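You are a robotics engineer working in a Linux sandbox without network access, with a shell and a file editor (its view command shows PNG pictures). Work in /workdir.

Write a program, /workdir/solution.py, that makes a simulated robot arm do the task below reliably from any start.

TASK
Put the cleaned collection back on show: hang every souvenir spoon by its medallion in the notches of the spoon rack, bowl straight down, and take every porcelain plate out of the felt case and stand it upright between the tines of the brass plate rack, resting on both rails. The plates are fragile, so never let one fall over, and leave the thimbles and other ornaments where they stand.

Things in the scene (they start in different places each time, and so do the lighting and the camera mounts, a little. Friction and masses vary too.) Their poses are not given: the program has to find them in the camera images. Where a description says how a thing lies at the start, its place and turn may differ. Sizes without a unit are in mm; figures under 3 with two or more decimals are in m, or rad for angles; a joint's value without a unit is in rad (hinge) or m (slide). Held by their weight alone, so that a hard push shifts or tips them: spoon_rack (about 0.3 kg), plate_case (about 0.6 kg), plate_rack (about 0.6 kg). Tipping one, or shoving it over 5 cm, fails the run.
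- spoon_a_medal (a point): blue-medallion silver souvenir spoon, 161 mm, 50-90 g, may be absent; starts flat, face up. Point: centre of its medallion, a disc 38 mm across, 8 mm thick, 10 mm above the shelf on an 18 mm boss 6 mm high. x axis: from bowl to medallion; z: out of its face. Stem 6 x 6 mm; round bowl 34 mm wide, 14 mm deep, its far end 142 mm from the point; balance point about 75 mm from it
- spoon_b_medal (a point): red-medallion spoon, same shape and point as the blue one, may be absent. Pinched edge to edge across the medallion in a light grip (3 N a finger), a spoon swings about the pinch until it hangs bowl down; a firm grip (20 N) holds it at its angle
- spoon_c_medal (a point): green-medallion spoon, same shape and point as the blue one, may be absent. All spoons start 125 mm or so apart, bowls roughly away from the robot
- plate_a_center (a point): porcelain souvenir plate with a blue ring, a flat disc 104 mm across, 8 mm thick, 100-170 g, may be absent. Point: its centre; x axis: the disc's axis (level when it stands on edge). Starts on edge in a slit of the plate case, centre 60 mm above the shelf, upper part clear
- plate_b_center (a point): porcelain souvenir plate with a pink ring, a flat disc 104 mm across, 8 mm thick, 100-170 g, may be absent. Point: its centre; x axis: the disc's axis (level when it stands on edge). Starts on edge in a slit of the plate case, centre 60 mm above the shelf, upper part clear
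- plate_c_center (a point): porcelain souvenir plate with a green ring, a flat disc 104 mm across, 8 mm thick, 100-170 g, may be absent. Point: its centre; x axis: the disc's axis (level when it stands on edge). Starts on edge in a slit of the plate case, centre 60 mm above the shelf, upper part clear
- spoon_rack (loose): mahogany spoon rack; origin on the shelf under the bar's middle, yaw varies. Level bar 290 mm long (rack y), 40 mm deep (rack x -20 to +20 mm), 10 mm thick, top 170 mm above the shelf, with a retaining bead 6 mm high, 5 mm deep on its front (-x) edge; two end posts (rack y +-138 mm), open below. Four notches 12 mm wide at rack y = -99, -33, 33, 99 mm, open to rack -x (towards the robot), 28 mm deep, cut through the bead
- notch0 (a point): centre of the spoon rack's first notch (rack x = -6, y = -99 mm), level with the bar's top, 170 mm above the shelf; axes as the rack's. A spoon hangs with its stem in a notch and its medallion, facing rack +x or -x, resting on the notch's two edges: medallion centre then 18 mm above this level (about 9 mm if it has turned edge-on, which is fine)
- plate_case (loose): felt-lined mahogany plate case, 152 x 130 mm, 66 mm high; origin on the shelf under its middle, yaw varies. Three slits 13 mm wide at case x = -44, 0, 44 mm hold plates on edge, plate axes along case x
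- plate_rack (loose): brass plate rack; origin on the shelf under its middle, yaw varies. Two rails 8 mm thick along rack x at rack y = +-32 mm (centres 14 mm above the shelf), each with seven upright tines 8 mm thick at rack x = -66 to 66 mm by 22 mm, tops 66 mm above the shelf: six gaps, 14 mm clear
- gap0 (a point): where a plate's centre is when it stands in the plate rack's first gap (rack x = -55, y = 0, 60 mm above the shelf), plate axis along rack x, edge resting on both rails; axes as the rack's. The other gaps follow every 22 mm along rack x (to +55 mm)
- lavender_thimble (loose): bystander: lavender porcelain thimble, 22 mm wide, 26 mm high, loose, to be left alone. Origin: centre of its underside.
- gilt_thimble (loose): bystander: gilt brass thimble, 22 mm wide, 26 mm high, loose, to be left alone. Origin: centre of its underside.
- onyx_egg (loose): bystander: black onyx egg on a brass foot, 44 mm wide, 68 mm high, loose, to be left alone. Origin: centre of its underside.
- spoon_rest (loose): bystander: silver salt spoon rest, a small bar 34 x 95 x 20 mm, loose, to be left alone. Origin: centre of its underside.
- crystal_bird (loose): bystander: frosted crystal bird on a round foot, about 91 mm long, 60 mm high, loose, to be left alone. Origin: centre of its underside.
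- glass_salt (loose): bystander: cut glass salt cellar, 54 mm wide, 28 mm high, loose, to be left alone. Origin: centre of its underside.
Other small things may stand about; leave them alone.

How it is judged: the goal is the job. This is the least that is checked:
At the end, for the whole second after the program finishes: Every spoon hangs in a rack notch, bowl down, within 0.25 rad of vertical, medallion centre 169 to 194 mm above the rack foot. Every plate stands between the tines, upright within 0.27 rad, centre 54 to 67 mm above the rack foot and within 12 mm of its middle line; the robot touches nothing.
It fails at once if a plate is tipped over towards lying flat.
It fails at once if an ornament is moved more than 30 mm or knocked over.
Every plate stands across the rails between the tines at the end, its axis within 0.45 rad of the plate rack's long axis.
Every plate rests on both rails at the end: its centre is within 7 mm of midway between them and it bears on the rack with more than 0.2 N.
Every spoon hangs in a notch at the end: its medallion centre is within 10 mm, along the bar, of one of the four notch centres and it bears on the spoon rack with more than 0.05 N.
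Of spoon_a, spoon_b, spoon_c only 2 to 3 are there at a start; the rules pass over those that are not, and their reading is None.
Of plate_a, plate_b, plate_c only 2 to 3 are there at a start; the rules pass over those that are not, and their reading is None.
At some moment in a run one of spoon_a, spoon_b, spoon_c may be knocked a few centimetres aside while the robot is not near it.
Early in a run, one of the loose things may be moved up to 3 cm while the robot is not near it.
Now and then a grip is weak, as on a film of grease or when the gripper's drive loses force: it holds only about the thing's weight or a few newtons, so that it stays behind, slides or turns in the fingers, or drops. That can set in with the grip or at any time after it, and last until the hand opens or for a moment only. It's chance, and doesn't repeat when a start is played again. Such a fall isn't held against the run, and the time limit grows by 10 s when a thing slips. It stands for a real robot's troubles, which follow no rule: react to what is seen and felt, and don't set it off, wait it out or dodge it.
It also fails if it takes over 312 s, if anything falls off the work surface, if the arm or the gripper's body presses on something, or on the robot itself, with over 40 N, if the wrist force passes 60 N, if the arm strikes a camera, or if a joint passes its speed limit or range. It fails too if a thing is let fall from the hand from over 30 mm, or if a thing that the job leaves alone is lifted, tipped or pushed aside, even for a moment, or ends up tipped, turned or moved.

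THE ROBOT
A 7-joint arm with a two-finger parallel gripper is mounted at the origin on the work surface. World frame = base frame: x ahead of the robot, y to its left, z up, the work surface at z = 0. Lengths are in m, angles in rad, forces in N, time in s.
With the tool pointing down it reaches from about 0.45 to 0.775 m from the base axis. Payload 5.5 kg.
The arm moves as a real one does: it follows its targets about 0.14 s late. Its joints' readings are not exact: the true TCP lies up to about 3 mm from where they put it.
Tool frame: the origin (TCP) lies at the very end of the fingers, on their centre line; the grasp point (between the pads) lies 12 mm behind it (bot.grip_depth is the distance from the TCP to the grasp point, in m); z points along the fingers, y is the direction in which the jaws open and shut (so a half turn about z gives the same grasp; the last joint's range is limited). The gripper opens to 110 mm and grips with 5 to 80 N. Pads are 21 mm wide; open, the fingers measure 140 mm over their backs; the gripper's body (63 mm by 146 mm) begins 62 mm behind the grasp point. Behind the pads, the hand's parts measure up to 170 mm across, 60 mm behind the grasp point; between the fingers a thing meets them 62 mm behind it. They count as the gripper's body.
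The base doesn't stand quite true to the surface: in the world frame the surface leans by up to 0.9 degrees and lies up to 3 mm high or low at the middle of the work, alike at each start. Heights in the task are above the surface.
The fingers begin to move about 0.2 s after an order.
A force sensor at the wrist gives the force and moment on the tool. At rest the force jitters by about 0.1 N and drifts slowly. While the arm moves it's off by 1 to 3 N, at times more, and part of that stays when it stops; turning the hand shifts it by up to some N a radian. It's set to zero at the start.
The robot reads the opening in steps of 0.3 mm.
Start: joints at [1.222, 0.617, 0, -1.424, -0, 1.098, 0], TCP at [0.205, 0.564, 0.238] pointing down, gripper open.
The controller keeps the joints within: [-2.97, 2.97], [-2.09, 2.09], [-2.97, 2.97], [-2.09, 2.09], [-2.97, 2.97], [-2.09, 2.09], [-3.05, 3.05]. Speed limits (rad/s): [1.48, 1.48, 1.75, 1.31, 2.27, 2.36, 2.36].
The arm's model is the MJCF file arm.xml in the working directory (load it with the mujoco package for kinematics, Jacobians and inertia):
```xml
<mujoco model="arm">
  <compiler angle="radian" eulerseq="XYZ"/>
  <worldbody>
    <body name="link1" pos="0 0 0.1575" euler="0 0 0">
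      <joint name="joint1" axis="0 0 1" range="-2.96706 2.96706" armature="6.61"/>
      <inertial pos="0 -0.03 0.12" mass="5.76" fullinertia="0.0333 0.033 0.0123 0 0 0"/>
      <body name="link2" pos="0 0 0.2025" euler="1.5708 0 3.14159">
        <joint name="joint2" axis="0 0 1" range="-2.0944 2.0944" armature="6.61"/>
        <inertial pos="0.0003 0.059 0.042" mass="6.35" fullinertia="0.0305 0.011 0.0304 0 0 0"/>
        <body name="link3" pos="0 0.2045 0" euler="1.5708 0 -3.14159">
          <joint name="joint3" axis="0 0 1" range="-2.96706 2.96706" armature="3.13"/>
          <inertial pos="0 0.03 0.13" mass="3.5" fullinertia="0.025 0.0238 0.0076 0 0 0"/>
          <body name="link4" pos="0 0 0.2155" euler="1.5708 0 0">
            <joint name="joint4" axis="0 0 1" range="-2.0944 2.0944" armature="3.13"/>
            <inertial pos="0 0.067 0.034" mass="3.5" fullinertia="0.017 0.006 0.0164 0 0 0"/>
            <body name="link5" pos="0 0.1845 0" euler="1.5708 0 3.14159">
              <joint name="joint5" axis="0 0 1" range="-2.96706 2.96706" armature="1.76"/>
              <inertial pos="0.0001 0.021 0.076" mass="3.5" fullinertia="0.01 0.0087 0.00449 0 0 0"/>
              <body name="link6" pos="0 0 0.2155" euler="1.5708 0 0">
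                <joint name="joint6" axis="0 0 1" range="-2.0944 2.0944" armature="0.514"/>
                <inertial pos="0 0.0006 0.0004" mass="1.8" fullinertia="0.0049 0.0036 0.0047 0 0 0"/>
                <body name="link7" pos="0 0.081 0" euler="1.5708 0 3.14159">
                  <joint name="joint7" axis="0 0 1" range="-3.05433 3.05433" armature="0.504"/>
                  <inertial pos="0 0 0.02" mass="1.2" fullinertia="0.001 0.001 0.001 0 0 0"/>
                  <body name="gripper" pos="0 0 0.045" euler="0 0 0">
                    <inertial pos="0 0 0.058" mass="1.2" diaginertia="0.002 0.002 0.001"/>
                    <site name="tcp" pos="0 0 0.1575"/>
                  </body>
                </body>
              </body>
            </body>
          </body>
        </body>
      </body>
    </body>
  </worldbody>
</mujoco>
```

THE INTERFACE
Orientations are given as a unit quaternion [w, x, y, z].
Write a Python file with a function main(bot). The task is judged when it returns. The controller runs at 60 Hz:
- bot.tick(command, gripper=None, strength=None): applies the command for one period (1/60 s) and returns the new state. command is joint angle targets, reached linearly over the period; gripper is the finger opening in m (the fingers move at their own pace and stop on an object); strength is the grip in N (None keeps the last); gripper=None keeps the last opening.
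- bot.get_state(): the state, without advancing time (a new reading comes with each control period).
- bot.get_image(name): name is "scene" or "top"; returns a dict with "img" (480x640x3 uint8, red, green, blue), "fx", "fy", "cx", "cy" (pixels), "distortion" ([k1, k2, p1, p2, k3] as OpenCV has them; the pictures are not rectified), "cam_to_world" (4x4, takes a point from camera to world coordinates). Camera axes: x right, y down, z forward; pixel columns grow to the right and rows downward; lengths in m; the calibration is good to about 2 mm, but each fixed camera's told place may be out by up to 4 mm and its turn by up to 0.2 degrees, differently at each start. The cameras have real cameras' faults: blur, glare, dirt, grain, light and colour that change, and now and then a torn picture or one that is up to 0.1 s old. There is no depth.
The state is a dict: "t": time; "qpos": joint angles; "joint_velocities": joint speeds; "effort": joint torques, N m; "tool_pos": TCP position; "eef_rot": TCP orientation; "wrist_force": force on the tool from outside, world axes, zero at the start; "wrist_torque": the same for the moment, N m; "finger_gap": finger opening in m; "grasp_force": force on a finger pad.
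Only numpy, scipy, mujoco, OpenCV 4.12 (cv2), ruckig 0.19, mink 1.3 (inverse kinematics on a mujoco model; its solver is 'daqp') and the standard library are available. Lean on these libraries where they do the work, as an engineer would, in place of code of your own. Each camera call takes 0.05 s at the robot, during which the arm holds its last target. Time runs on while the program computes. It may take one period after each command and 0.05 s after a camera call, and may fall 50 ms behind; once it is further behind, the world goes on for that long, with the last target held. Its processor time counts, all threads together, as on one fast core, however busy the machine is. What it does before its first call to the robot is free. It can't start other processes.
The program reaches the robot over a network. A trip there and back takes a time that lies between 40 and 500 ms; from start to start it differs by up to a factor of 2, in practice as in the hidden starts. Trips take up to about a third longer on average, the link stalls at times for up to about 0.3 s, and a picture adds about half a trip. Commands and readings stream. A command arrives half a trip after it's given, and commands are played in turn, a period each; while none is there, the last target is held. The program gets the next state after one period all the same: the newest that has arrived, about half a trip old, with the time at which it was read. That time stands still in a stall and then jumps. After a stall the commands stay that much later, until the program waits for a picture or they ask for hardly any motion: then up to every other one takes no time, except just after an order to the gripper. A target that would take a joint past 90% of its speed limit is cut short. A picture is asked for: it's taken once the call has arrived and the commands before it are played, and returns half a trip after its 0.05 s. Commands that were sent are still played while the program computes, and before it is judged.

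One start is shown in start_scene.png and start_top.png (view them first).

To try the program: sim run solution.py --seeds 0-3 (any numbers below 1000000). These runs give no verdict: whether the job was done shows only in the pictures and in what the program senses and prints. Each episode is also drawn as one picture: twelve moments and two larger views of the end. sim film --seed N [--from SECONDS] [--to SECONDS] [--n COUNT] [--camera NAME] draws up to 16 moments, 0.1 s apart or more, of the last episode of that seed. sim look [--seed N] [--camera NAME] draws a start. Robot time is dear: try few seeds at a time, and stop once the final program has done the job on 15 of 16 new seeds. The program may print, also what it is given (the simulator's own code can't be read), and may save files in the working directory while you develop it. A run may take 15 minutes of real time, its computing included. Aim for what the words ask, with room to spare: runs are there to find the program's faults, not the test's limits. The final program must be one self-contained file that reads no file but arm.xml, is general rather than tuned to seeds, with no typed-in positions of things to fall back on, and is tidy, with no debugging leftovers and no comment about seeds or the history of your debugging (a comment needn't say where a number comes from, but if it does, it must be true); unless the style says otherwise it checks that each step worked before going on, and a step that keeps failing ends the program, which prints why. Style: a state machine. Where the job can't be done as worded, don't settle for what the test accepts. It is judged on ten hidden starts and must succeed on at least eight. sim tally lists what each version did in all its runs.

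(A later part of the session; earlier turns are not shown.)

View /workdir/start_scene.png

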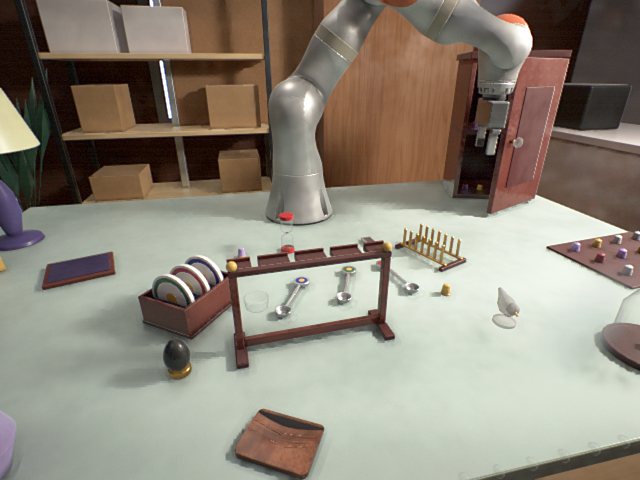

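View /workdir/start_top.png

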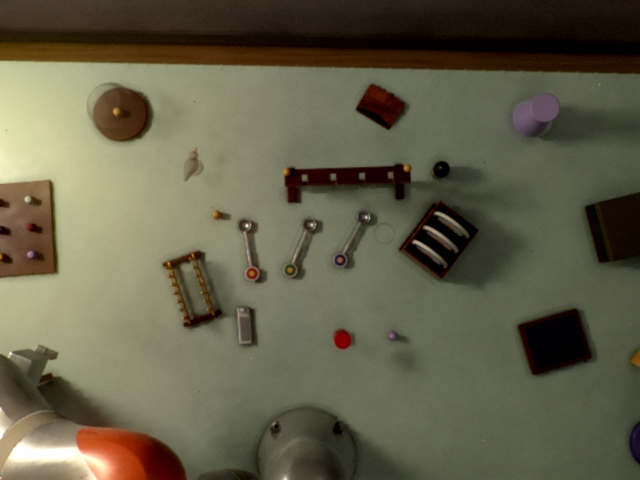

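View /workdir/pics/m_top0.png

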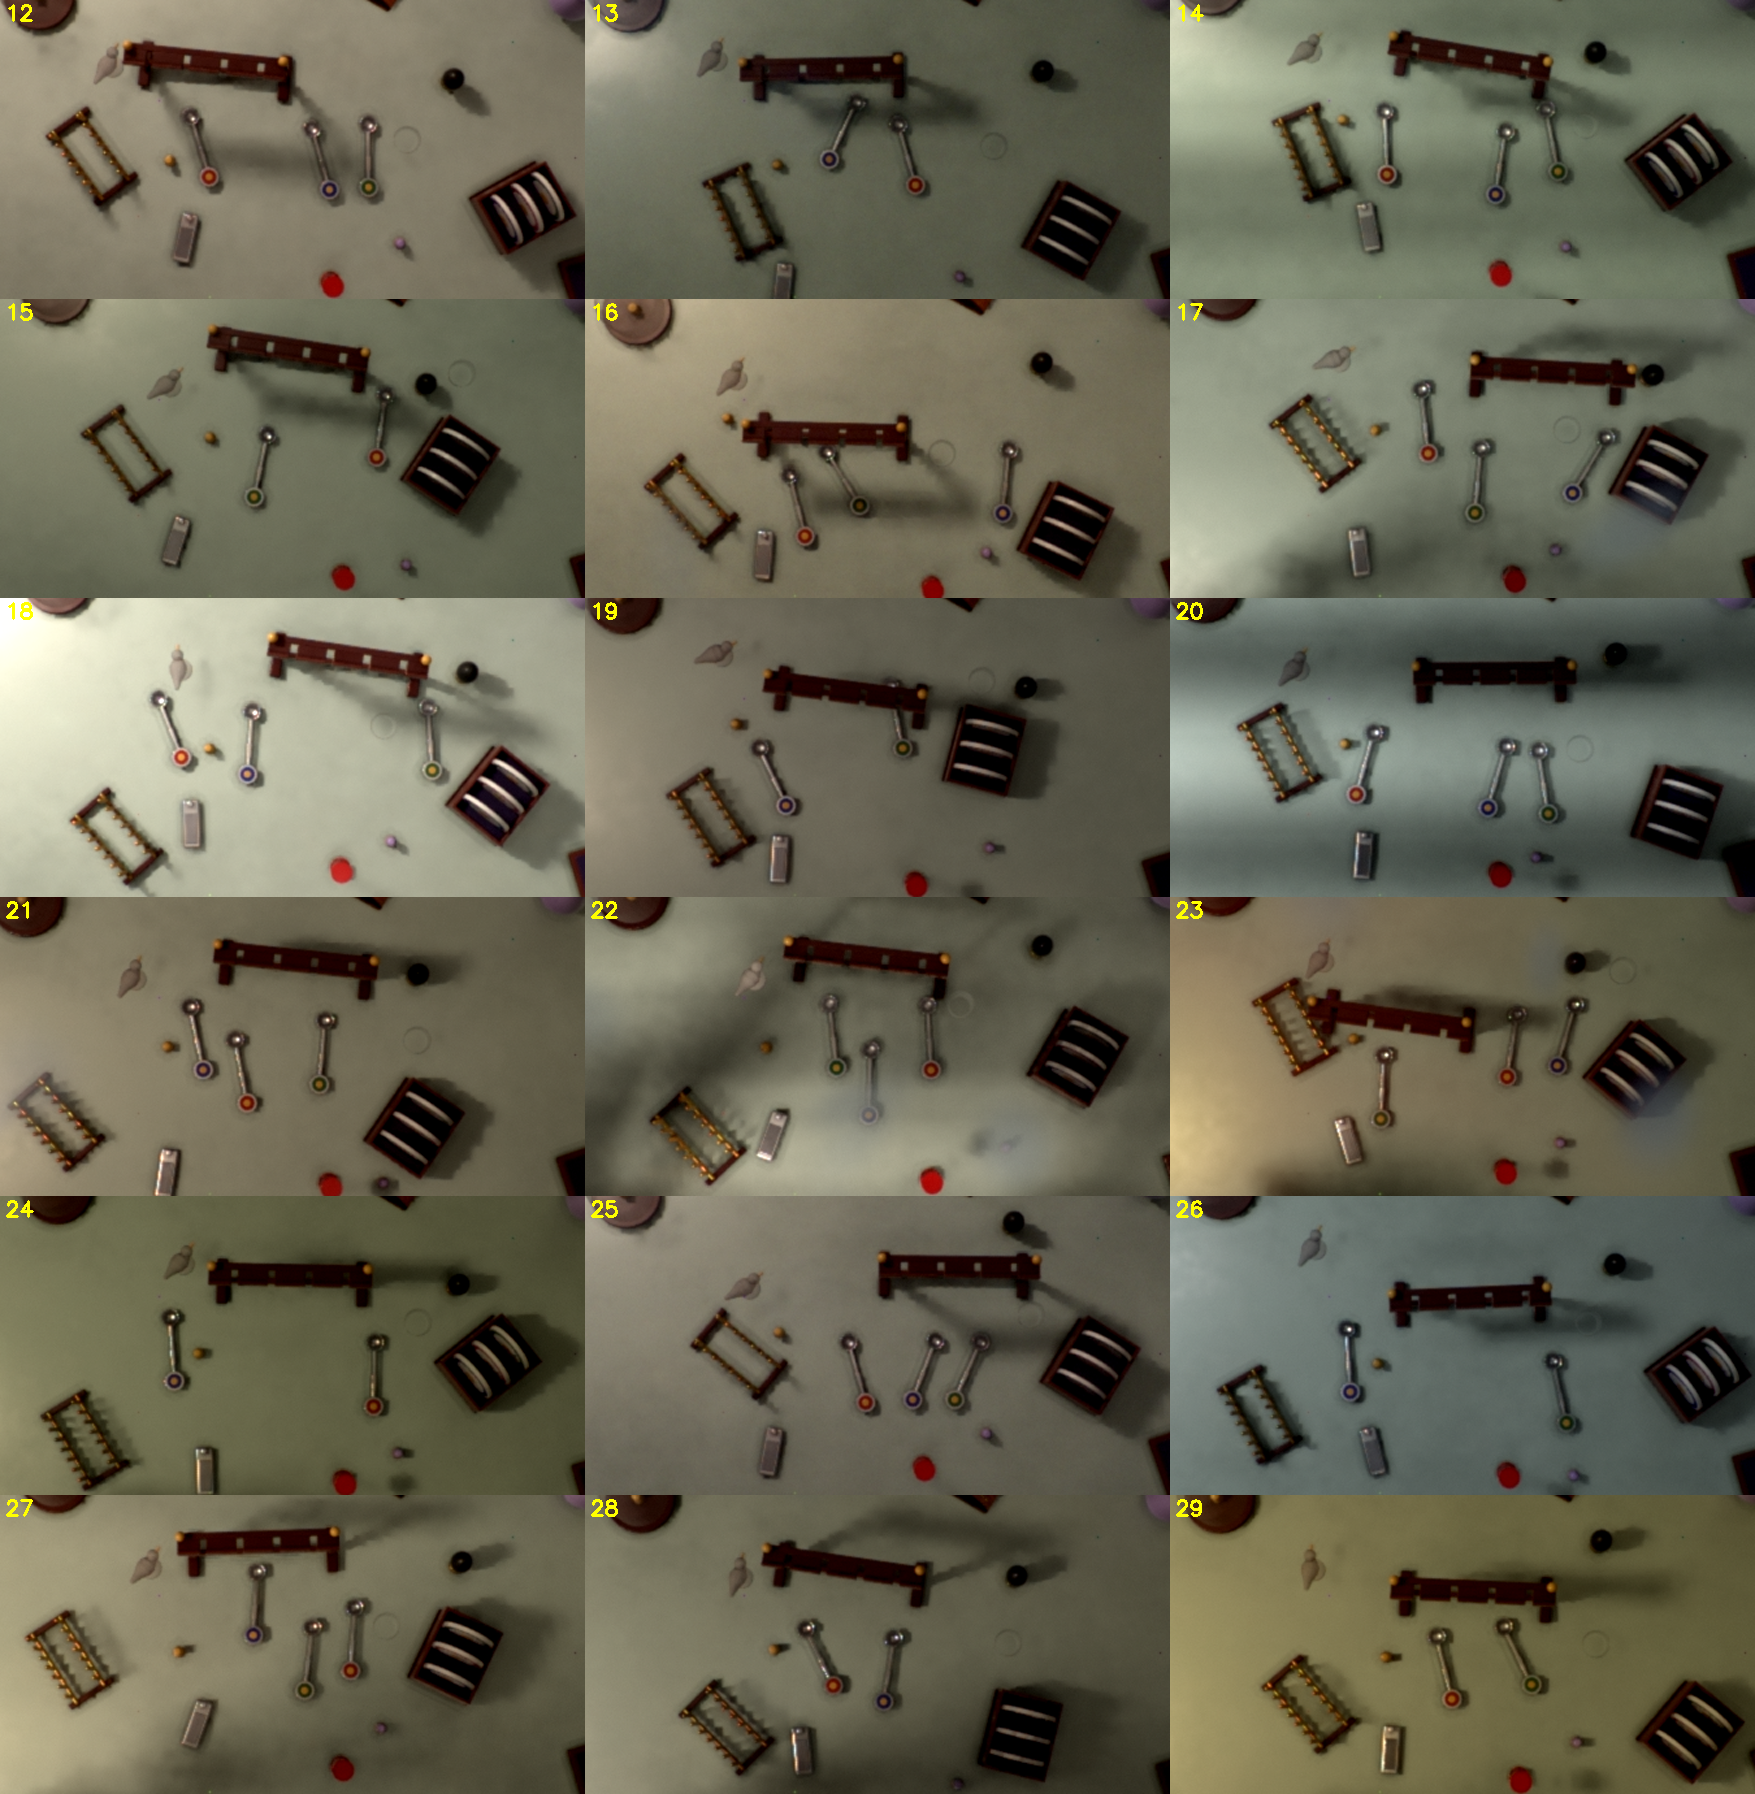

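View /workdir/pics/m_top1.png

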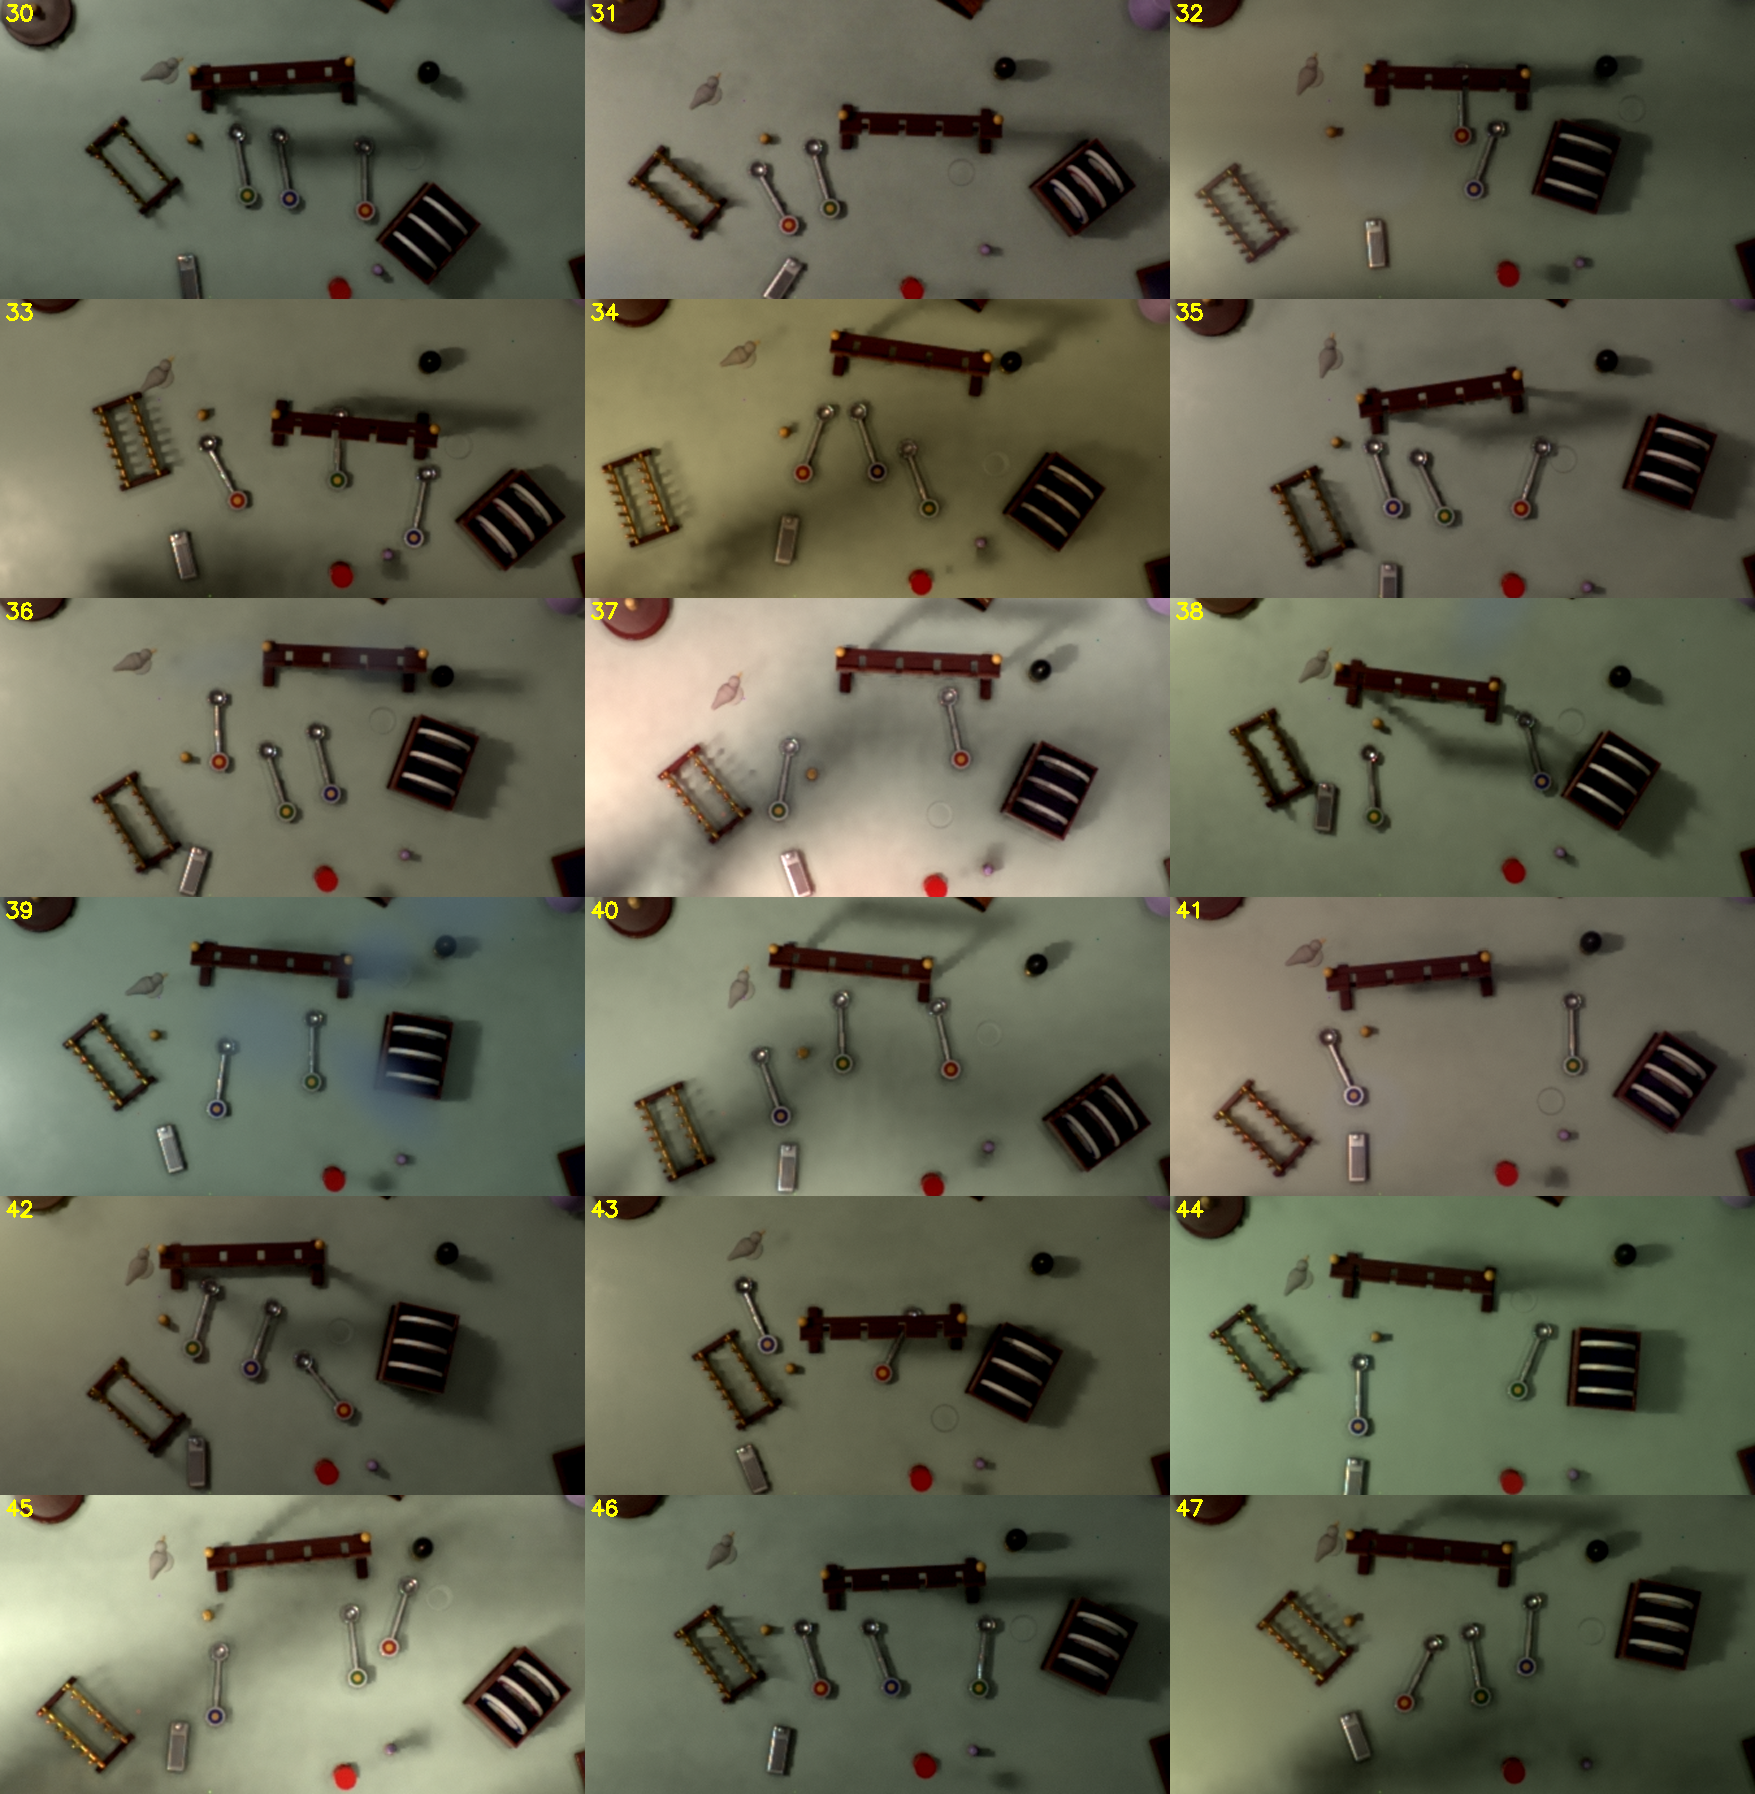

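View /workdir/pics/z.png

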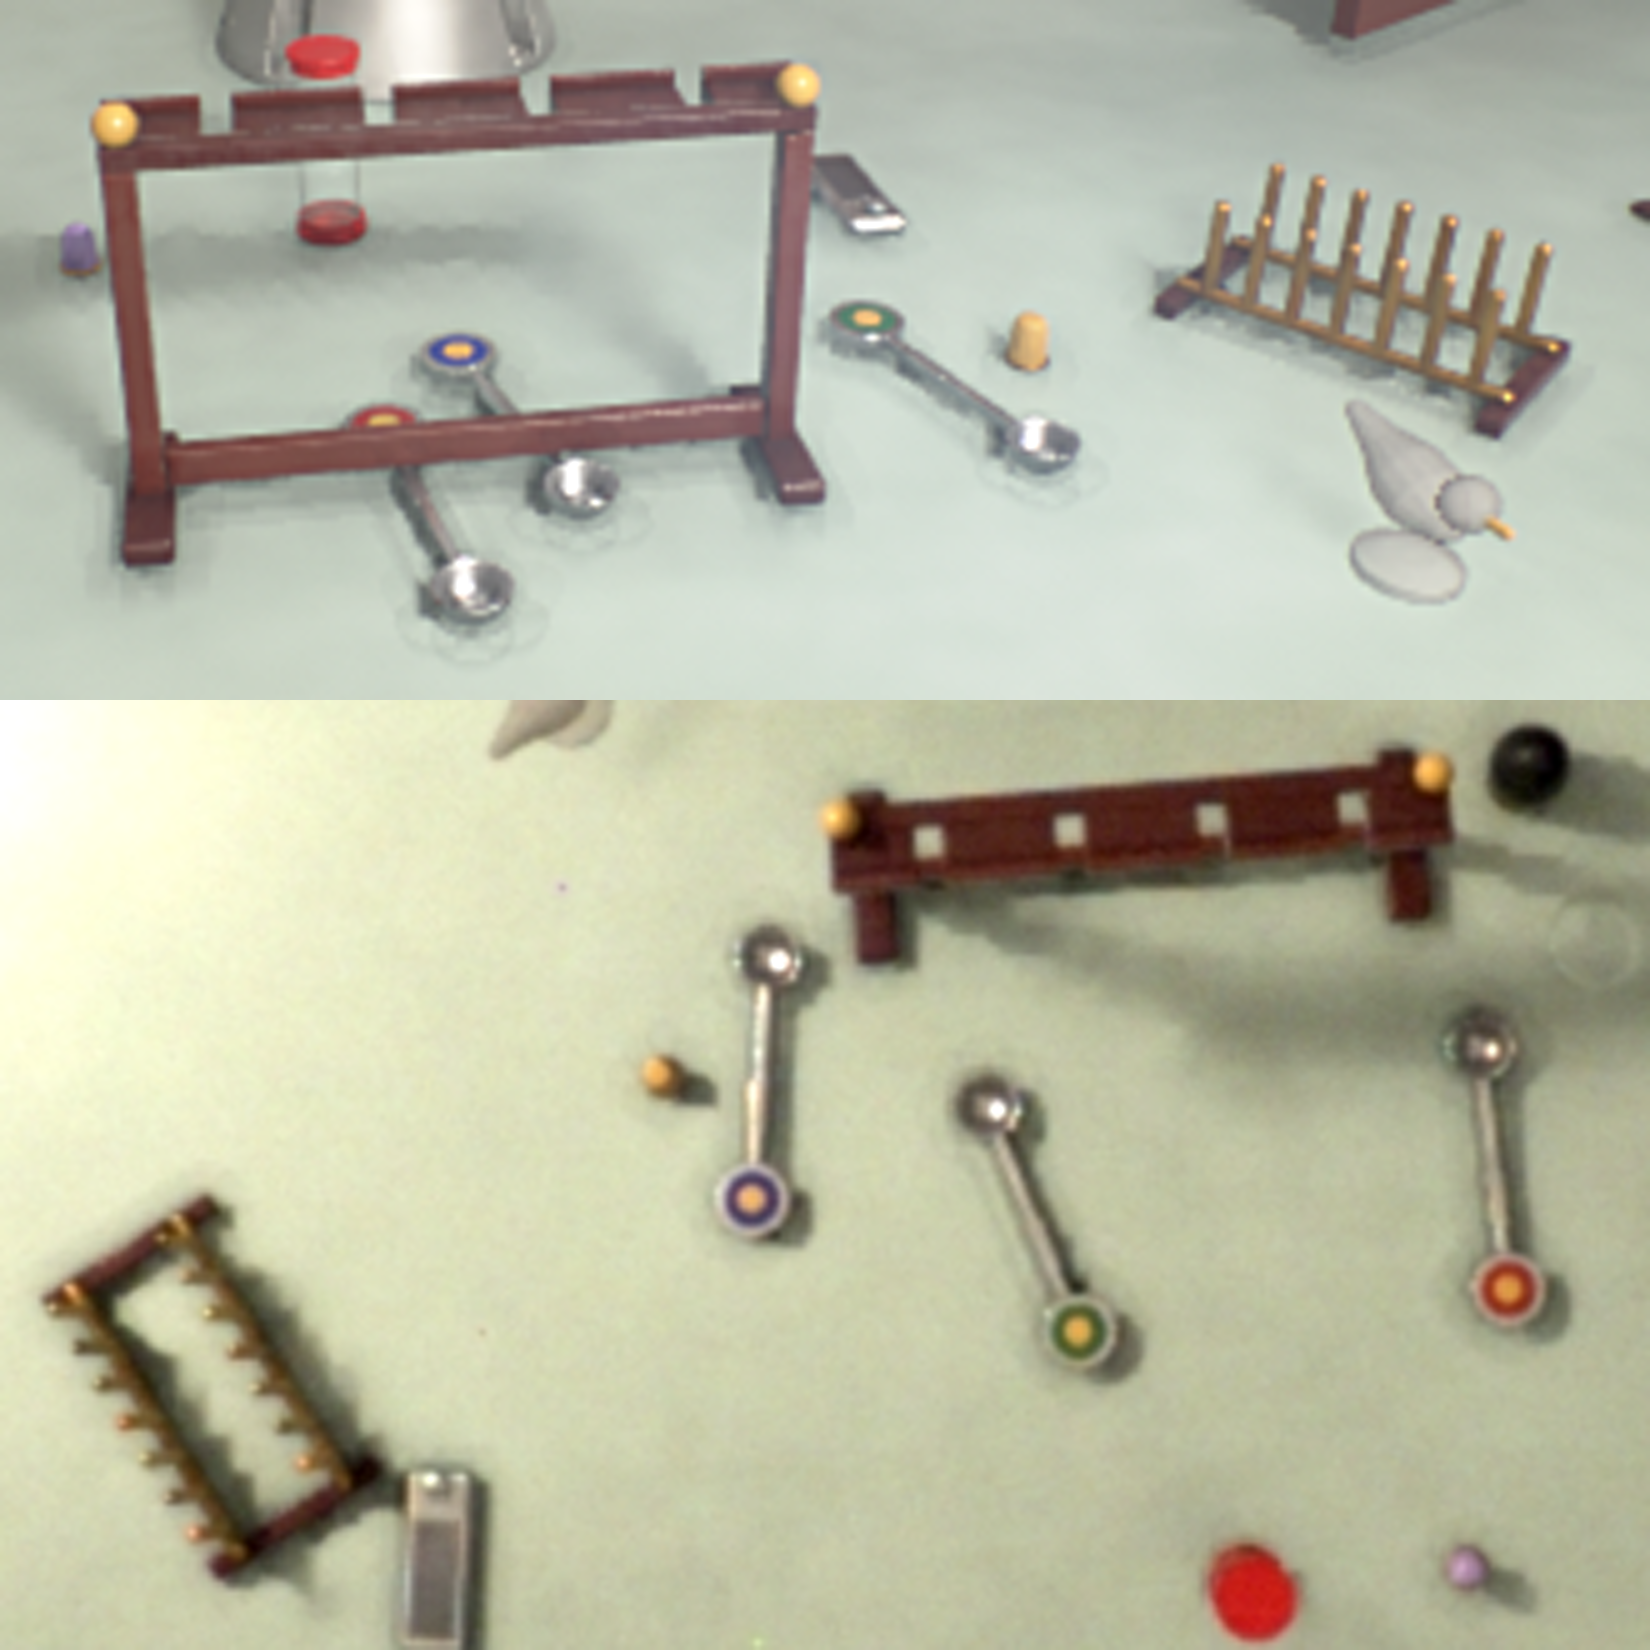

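```bash
cd /workdir; cat > v0.py <<'E'
import numpy as np, cv2, pickle
from scipy.spatial.transform import Rotation as Rot
cv2.setNumThreads(1)
class View:
    def __init__(s, shots):
        a=shots[0]; s.K=np.array([[a['fx'],0,a['cx']],[0,a['fy'],a['cy']],[0,0,1]]); s.T=a['cam_to_world']
        im=np.median([x['img'] for x in shots],0).astype(np.float32)
        m=cv2.initUndistortRectifyMap(s.K,a['distortion'],None,s.K,(640,480),cv2.CV_32FC1)
        s.rgb=im=np.clip(cv2.remap(im,*m,cv2.INTER_CUBIC,borderMode=cv2.BORDER_REPLICATE),0,255)
        sm=cv2.resize(im,None,fx=.25,fy=.25,interpolation=cv2.INTER_AREA).astype(np.uint8)
        bg=cv2.resize(cv2.GaussianBlur(cv2.medianBlur(sm,31).astype(np.float32),(0,0),2),(640,480))
        L=np.log((im+12)/(bg+12))
        s.f=np.dstack([L.mean(2),L[...,0]-L[...,1],L[...,1]-L[...,2]])
    def project(s,P):
        c=(P-s.T[:3,3])@s.T[:3,:3]
        return c[...,:2]/c[...,2:]*s.K[0,0]+s.K[:2,2]
    def ortho(s,im,z,cell=.002):
        x,y=np.meshgrid(np.arange(.25,.95,cell),np.arange(-.6,.6,cell),indexing='ij')
        uv=s.project(np.dstack([x,y,x*0+z])).astype(np.float32)
        return cv2.remap(im,uv,None,cv2.INTER_LINEAR)
def load(seed):
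    d=pickle.load(open(f'data/s{seed}.pkl','rb')); return {k:View(v[:3]) for k,v in d.items()}
if __name__=='__main__':
    rows=[]
    for s in (22,39):
      for n,v in load(s).items():
        o=v.ortho(v.f,.014)[::-1,::-1]
        l=v.f[...,0]; e=v.ortho(np.abs(cv2.GaussianBlur(l,(0,0),.8)-cv2.GaussianBlur(l,(0,0),1.8)),.014)[::-1,::-1]
        rows.append(np.hstack([e*4000,128+o[...,1]*200,128+o[...,2]*200]))
    cv2.imwrite('pics/a.png',np.clip(np.vstack(rows),0,255).astype(np.uint8))
    r=[]
    for s in (2,9):
        v=load(s)
        r.append(np.hstack([cv2.resize(x,None,fx=6,fy=6,interpolation=cv2.INTER_CUBIC) for x in (v['scene'].rgb[235:345,90:230],v['top'].rgb[200:310,395:525])]))
    cv2.imwrite('pics/z.png',np.clip(np.vstack(r)[...,::-1],0,255).astype(np.uint8))
E
python v0.py
cat > exp1.py <<'E'
import numpy as np, pickle, mujoco, mink, time
from scipy.spatial.transform import Rotation as Rot
def main(bot):
    m=mujoco.MjModel.from_xml_path('arm.xml'); c=mink.Configuration(m)
    ft=mink.FrameTask('tcp','site',1,.3); pt=mink.PostureTask(m,cost=np.array([0,0,.1,0,0,0,0])); pt.set_target(np.zeros(7))
    def ik(q,p,yaw,tilt):
        c.update(q); R=Rot.from_euler('ZY',[yaw,np.pi-tilt]).as_matrix()
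        ft.set_target(mink.SE3.from_rotation_and_translation(mink.SO3.from_matrix(R),np.array(p)))
        for i in range(30): c.integrate_inplace(mink.solve_ik(c,[ft,pt],1,'daqp',1e-3 if i<15 else 1e-6)*.6,1)
        return c.q.copy()
    q=bot.get_state()['qpos']; out=[]
    for p,yaw,tilt,g in [((.6,0,.3),0,0,.05),((.75,-.1,.27),0,0,.05),((.75,-.1,.27),1.4,0,.05),((.75,-.1,.27),-.17,0,.03),((.75,-.1,.27),-.17,0,.11),((.5,.1,.27),0,0,0)]:
        t=time.process_time();q1=ik(q,p,yaw,tilt);print('ik',time.process_time()-t); n=120
        for i in range(n):
            u=(i+1)/n; s=bot.tick(q+(q1-q)*u*u*(3-2*u),g)
        q=q1
        for i in range(61):
            s=bot.tick(q)
            if i%15==0: print(i,np.round((s['tool_pos']-p)*1e3,2),s['wrist_force'].round(2),s['finger_gap'],round(s['grasp_force'],1))
        out.append((s,bot.get_image('scene'),bot.get_image('top')))
    pickle.dump(out,open('data/exp1.pkl','wb'))
E
sim run exp1.py --seeds 2; python -c "
import pickle,cv2,numpy as np
o=pickle.load(open('data/exp1.pkl','rb'))
a=np.hstack([cv2.resize(x[1]['img'][20:260,240:400],None,fx=3,fy=3,interpolation=cv2.INTER_CUBIC) for x in o[1:5]])
b=np.hstack([o[i][2]['img'] for i in (0,1,5)])
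cv2.imwrite('pics/b.png',np.vstack([a,b])[...,::-1])"
```

View /workdir/pics/a.png

View /workdir/pics/z.png

View /workdir/pics/b.png

```text
seed 2: ran (22.25 s)
  peaks (forces smoothed over 0.04 s; joint_speed as a share of its limit): {'wrist_N': 3.16, 'joint_speed': 0.61}
  printed:
    ik 0.003507612999999965
    0 [-3.75 70.11 -6.06] [-1.02 -2.22  0.43] 0.04991 0.0
    15 [-0.03 11.18 -0.97] [-0.98 -2.03 -0.09] 0.04991 0.0
    30 [ 0.01  0.37 -0.03] [-0.94 -0.94 -0.12] 0.04991 0.0
    45 [0.   0.02 0.  ] [-0.88 -0.46 -0.08] 0.04991 0.0
    60 [0. 0. 0.] [-1.07 -0.64 -0.09] 0.04991 0.0
    ik 0.0040022030000000375
    0 [-5.15  5.94  2.84] [-1.1  -0.26 -0.1 ] 0.04991 0.0
    15 [-0.45  0.48  0.17] [-0.86 -0.64 -0.35] 0.04991 0.0
    30 [-0.01  0.02  0.  ] [-1.04 -0.65  0.19] 0.04991 0.0
    45 [-0.  0. -0.] [-1.05 -0.62  0.35] 0.04991 0.0
    60 [0. 0. 0.] [-1.   -0.8   0.13] 0.04991 0.0
    ik 0.004001878999999986
    0 [0. 0. 0.] [ 0.28  0.25 -0.04] 0.04991 0.0
    15 [0. 0. 0.] [ 0.22 -0.08 -0.1 ] 0.04991 0.0
    30 [0.   0.01 0.  ] [ 0.22 -0.    0.05] 0.04991 0.0
    45 [0. 0. 0.] [ 0.01  0.04 -0.09] 0.04991 0.0
    60 [0. 0. 0.] [-0.04  0.1  -0.06] 0.04991 0.0
    ik 0.00400355199999991
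    0 [0. 0. 0.] [-1.08 -0.22  0.11] 0.03007 0.0
    15 [0. 0. 0.] [-1.03 -0.69  0.05] 0.03007 0.0
    30 [0. 0. 0.] [-1.32 -0.51  0.3 ] 0.03007 0.0
    45 [0. 0. 0.] [-1.21 -0.5   0.09] 0.03007 0.0
    60 [0.   0.01 0.  ] [-1.38 -0.66  0.05] 0.03007 0.0
    ik 0.003991458000000003
    0 [ 0.    0.01 -0.  ] [-1.39 -0.73  0.18] 0.11005 0.0
    15 [0. 0. 0.] [-1.27 -0.64  0.1 ] 0.11005 0.0
    30 [ 0.  0. -0.] [-1.11 -0.59  0.15] 0.11005 0.0
    45 [0. 0. 0.] [-1.28 -0.66  0.13] 0.11005 0.0
    60 [0.   0.01 0.  ] [-1.12 -0.69  0.05] 0.11005 0.0
    ik 0.004000553000000018
    0 [ 37.48 -12.28   5.08] [-0.91 -0.27 -0.66] 0.00031 0.0
    15 [ 7.77 -2.23  1.19] [-2.14 -0.8  -0.46] 0.00031 0.0
    30 [ 0.33 -0.08  0.08] [-1.02 -0.27 -0.3 ] 0.00031 0.0
    45 [0.01 0.   0.  ] [-0.92 -0.54 -0.13] 0.00031 0.0
    60 [0. 0. 0.] [-0.98 -0.57 -0.1 ] 0.00031 0.0
seed 2 drawn, picture: /workdir/pics/film_51_2.png
1 run
```

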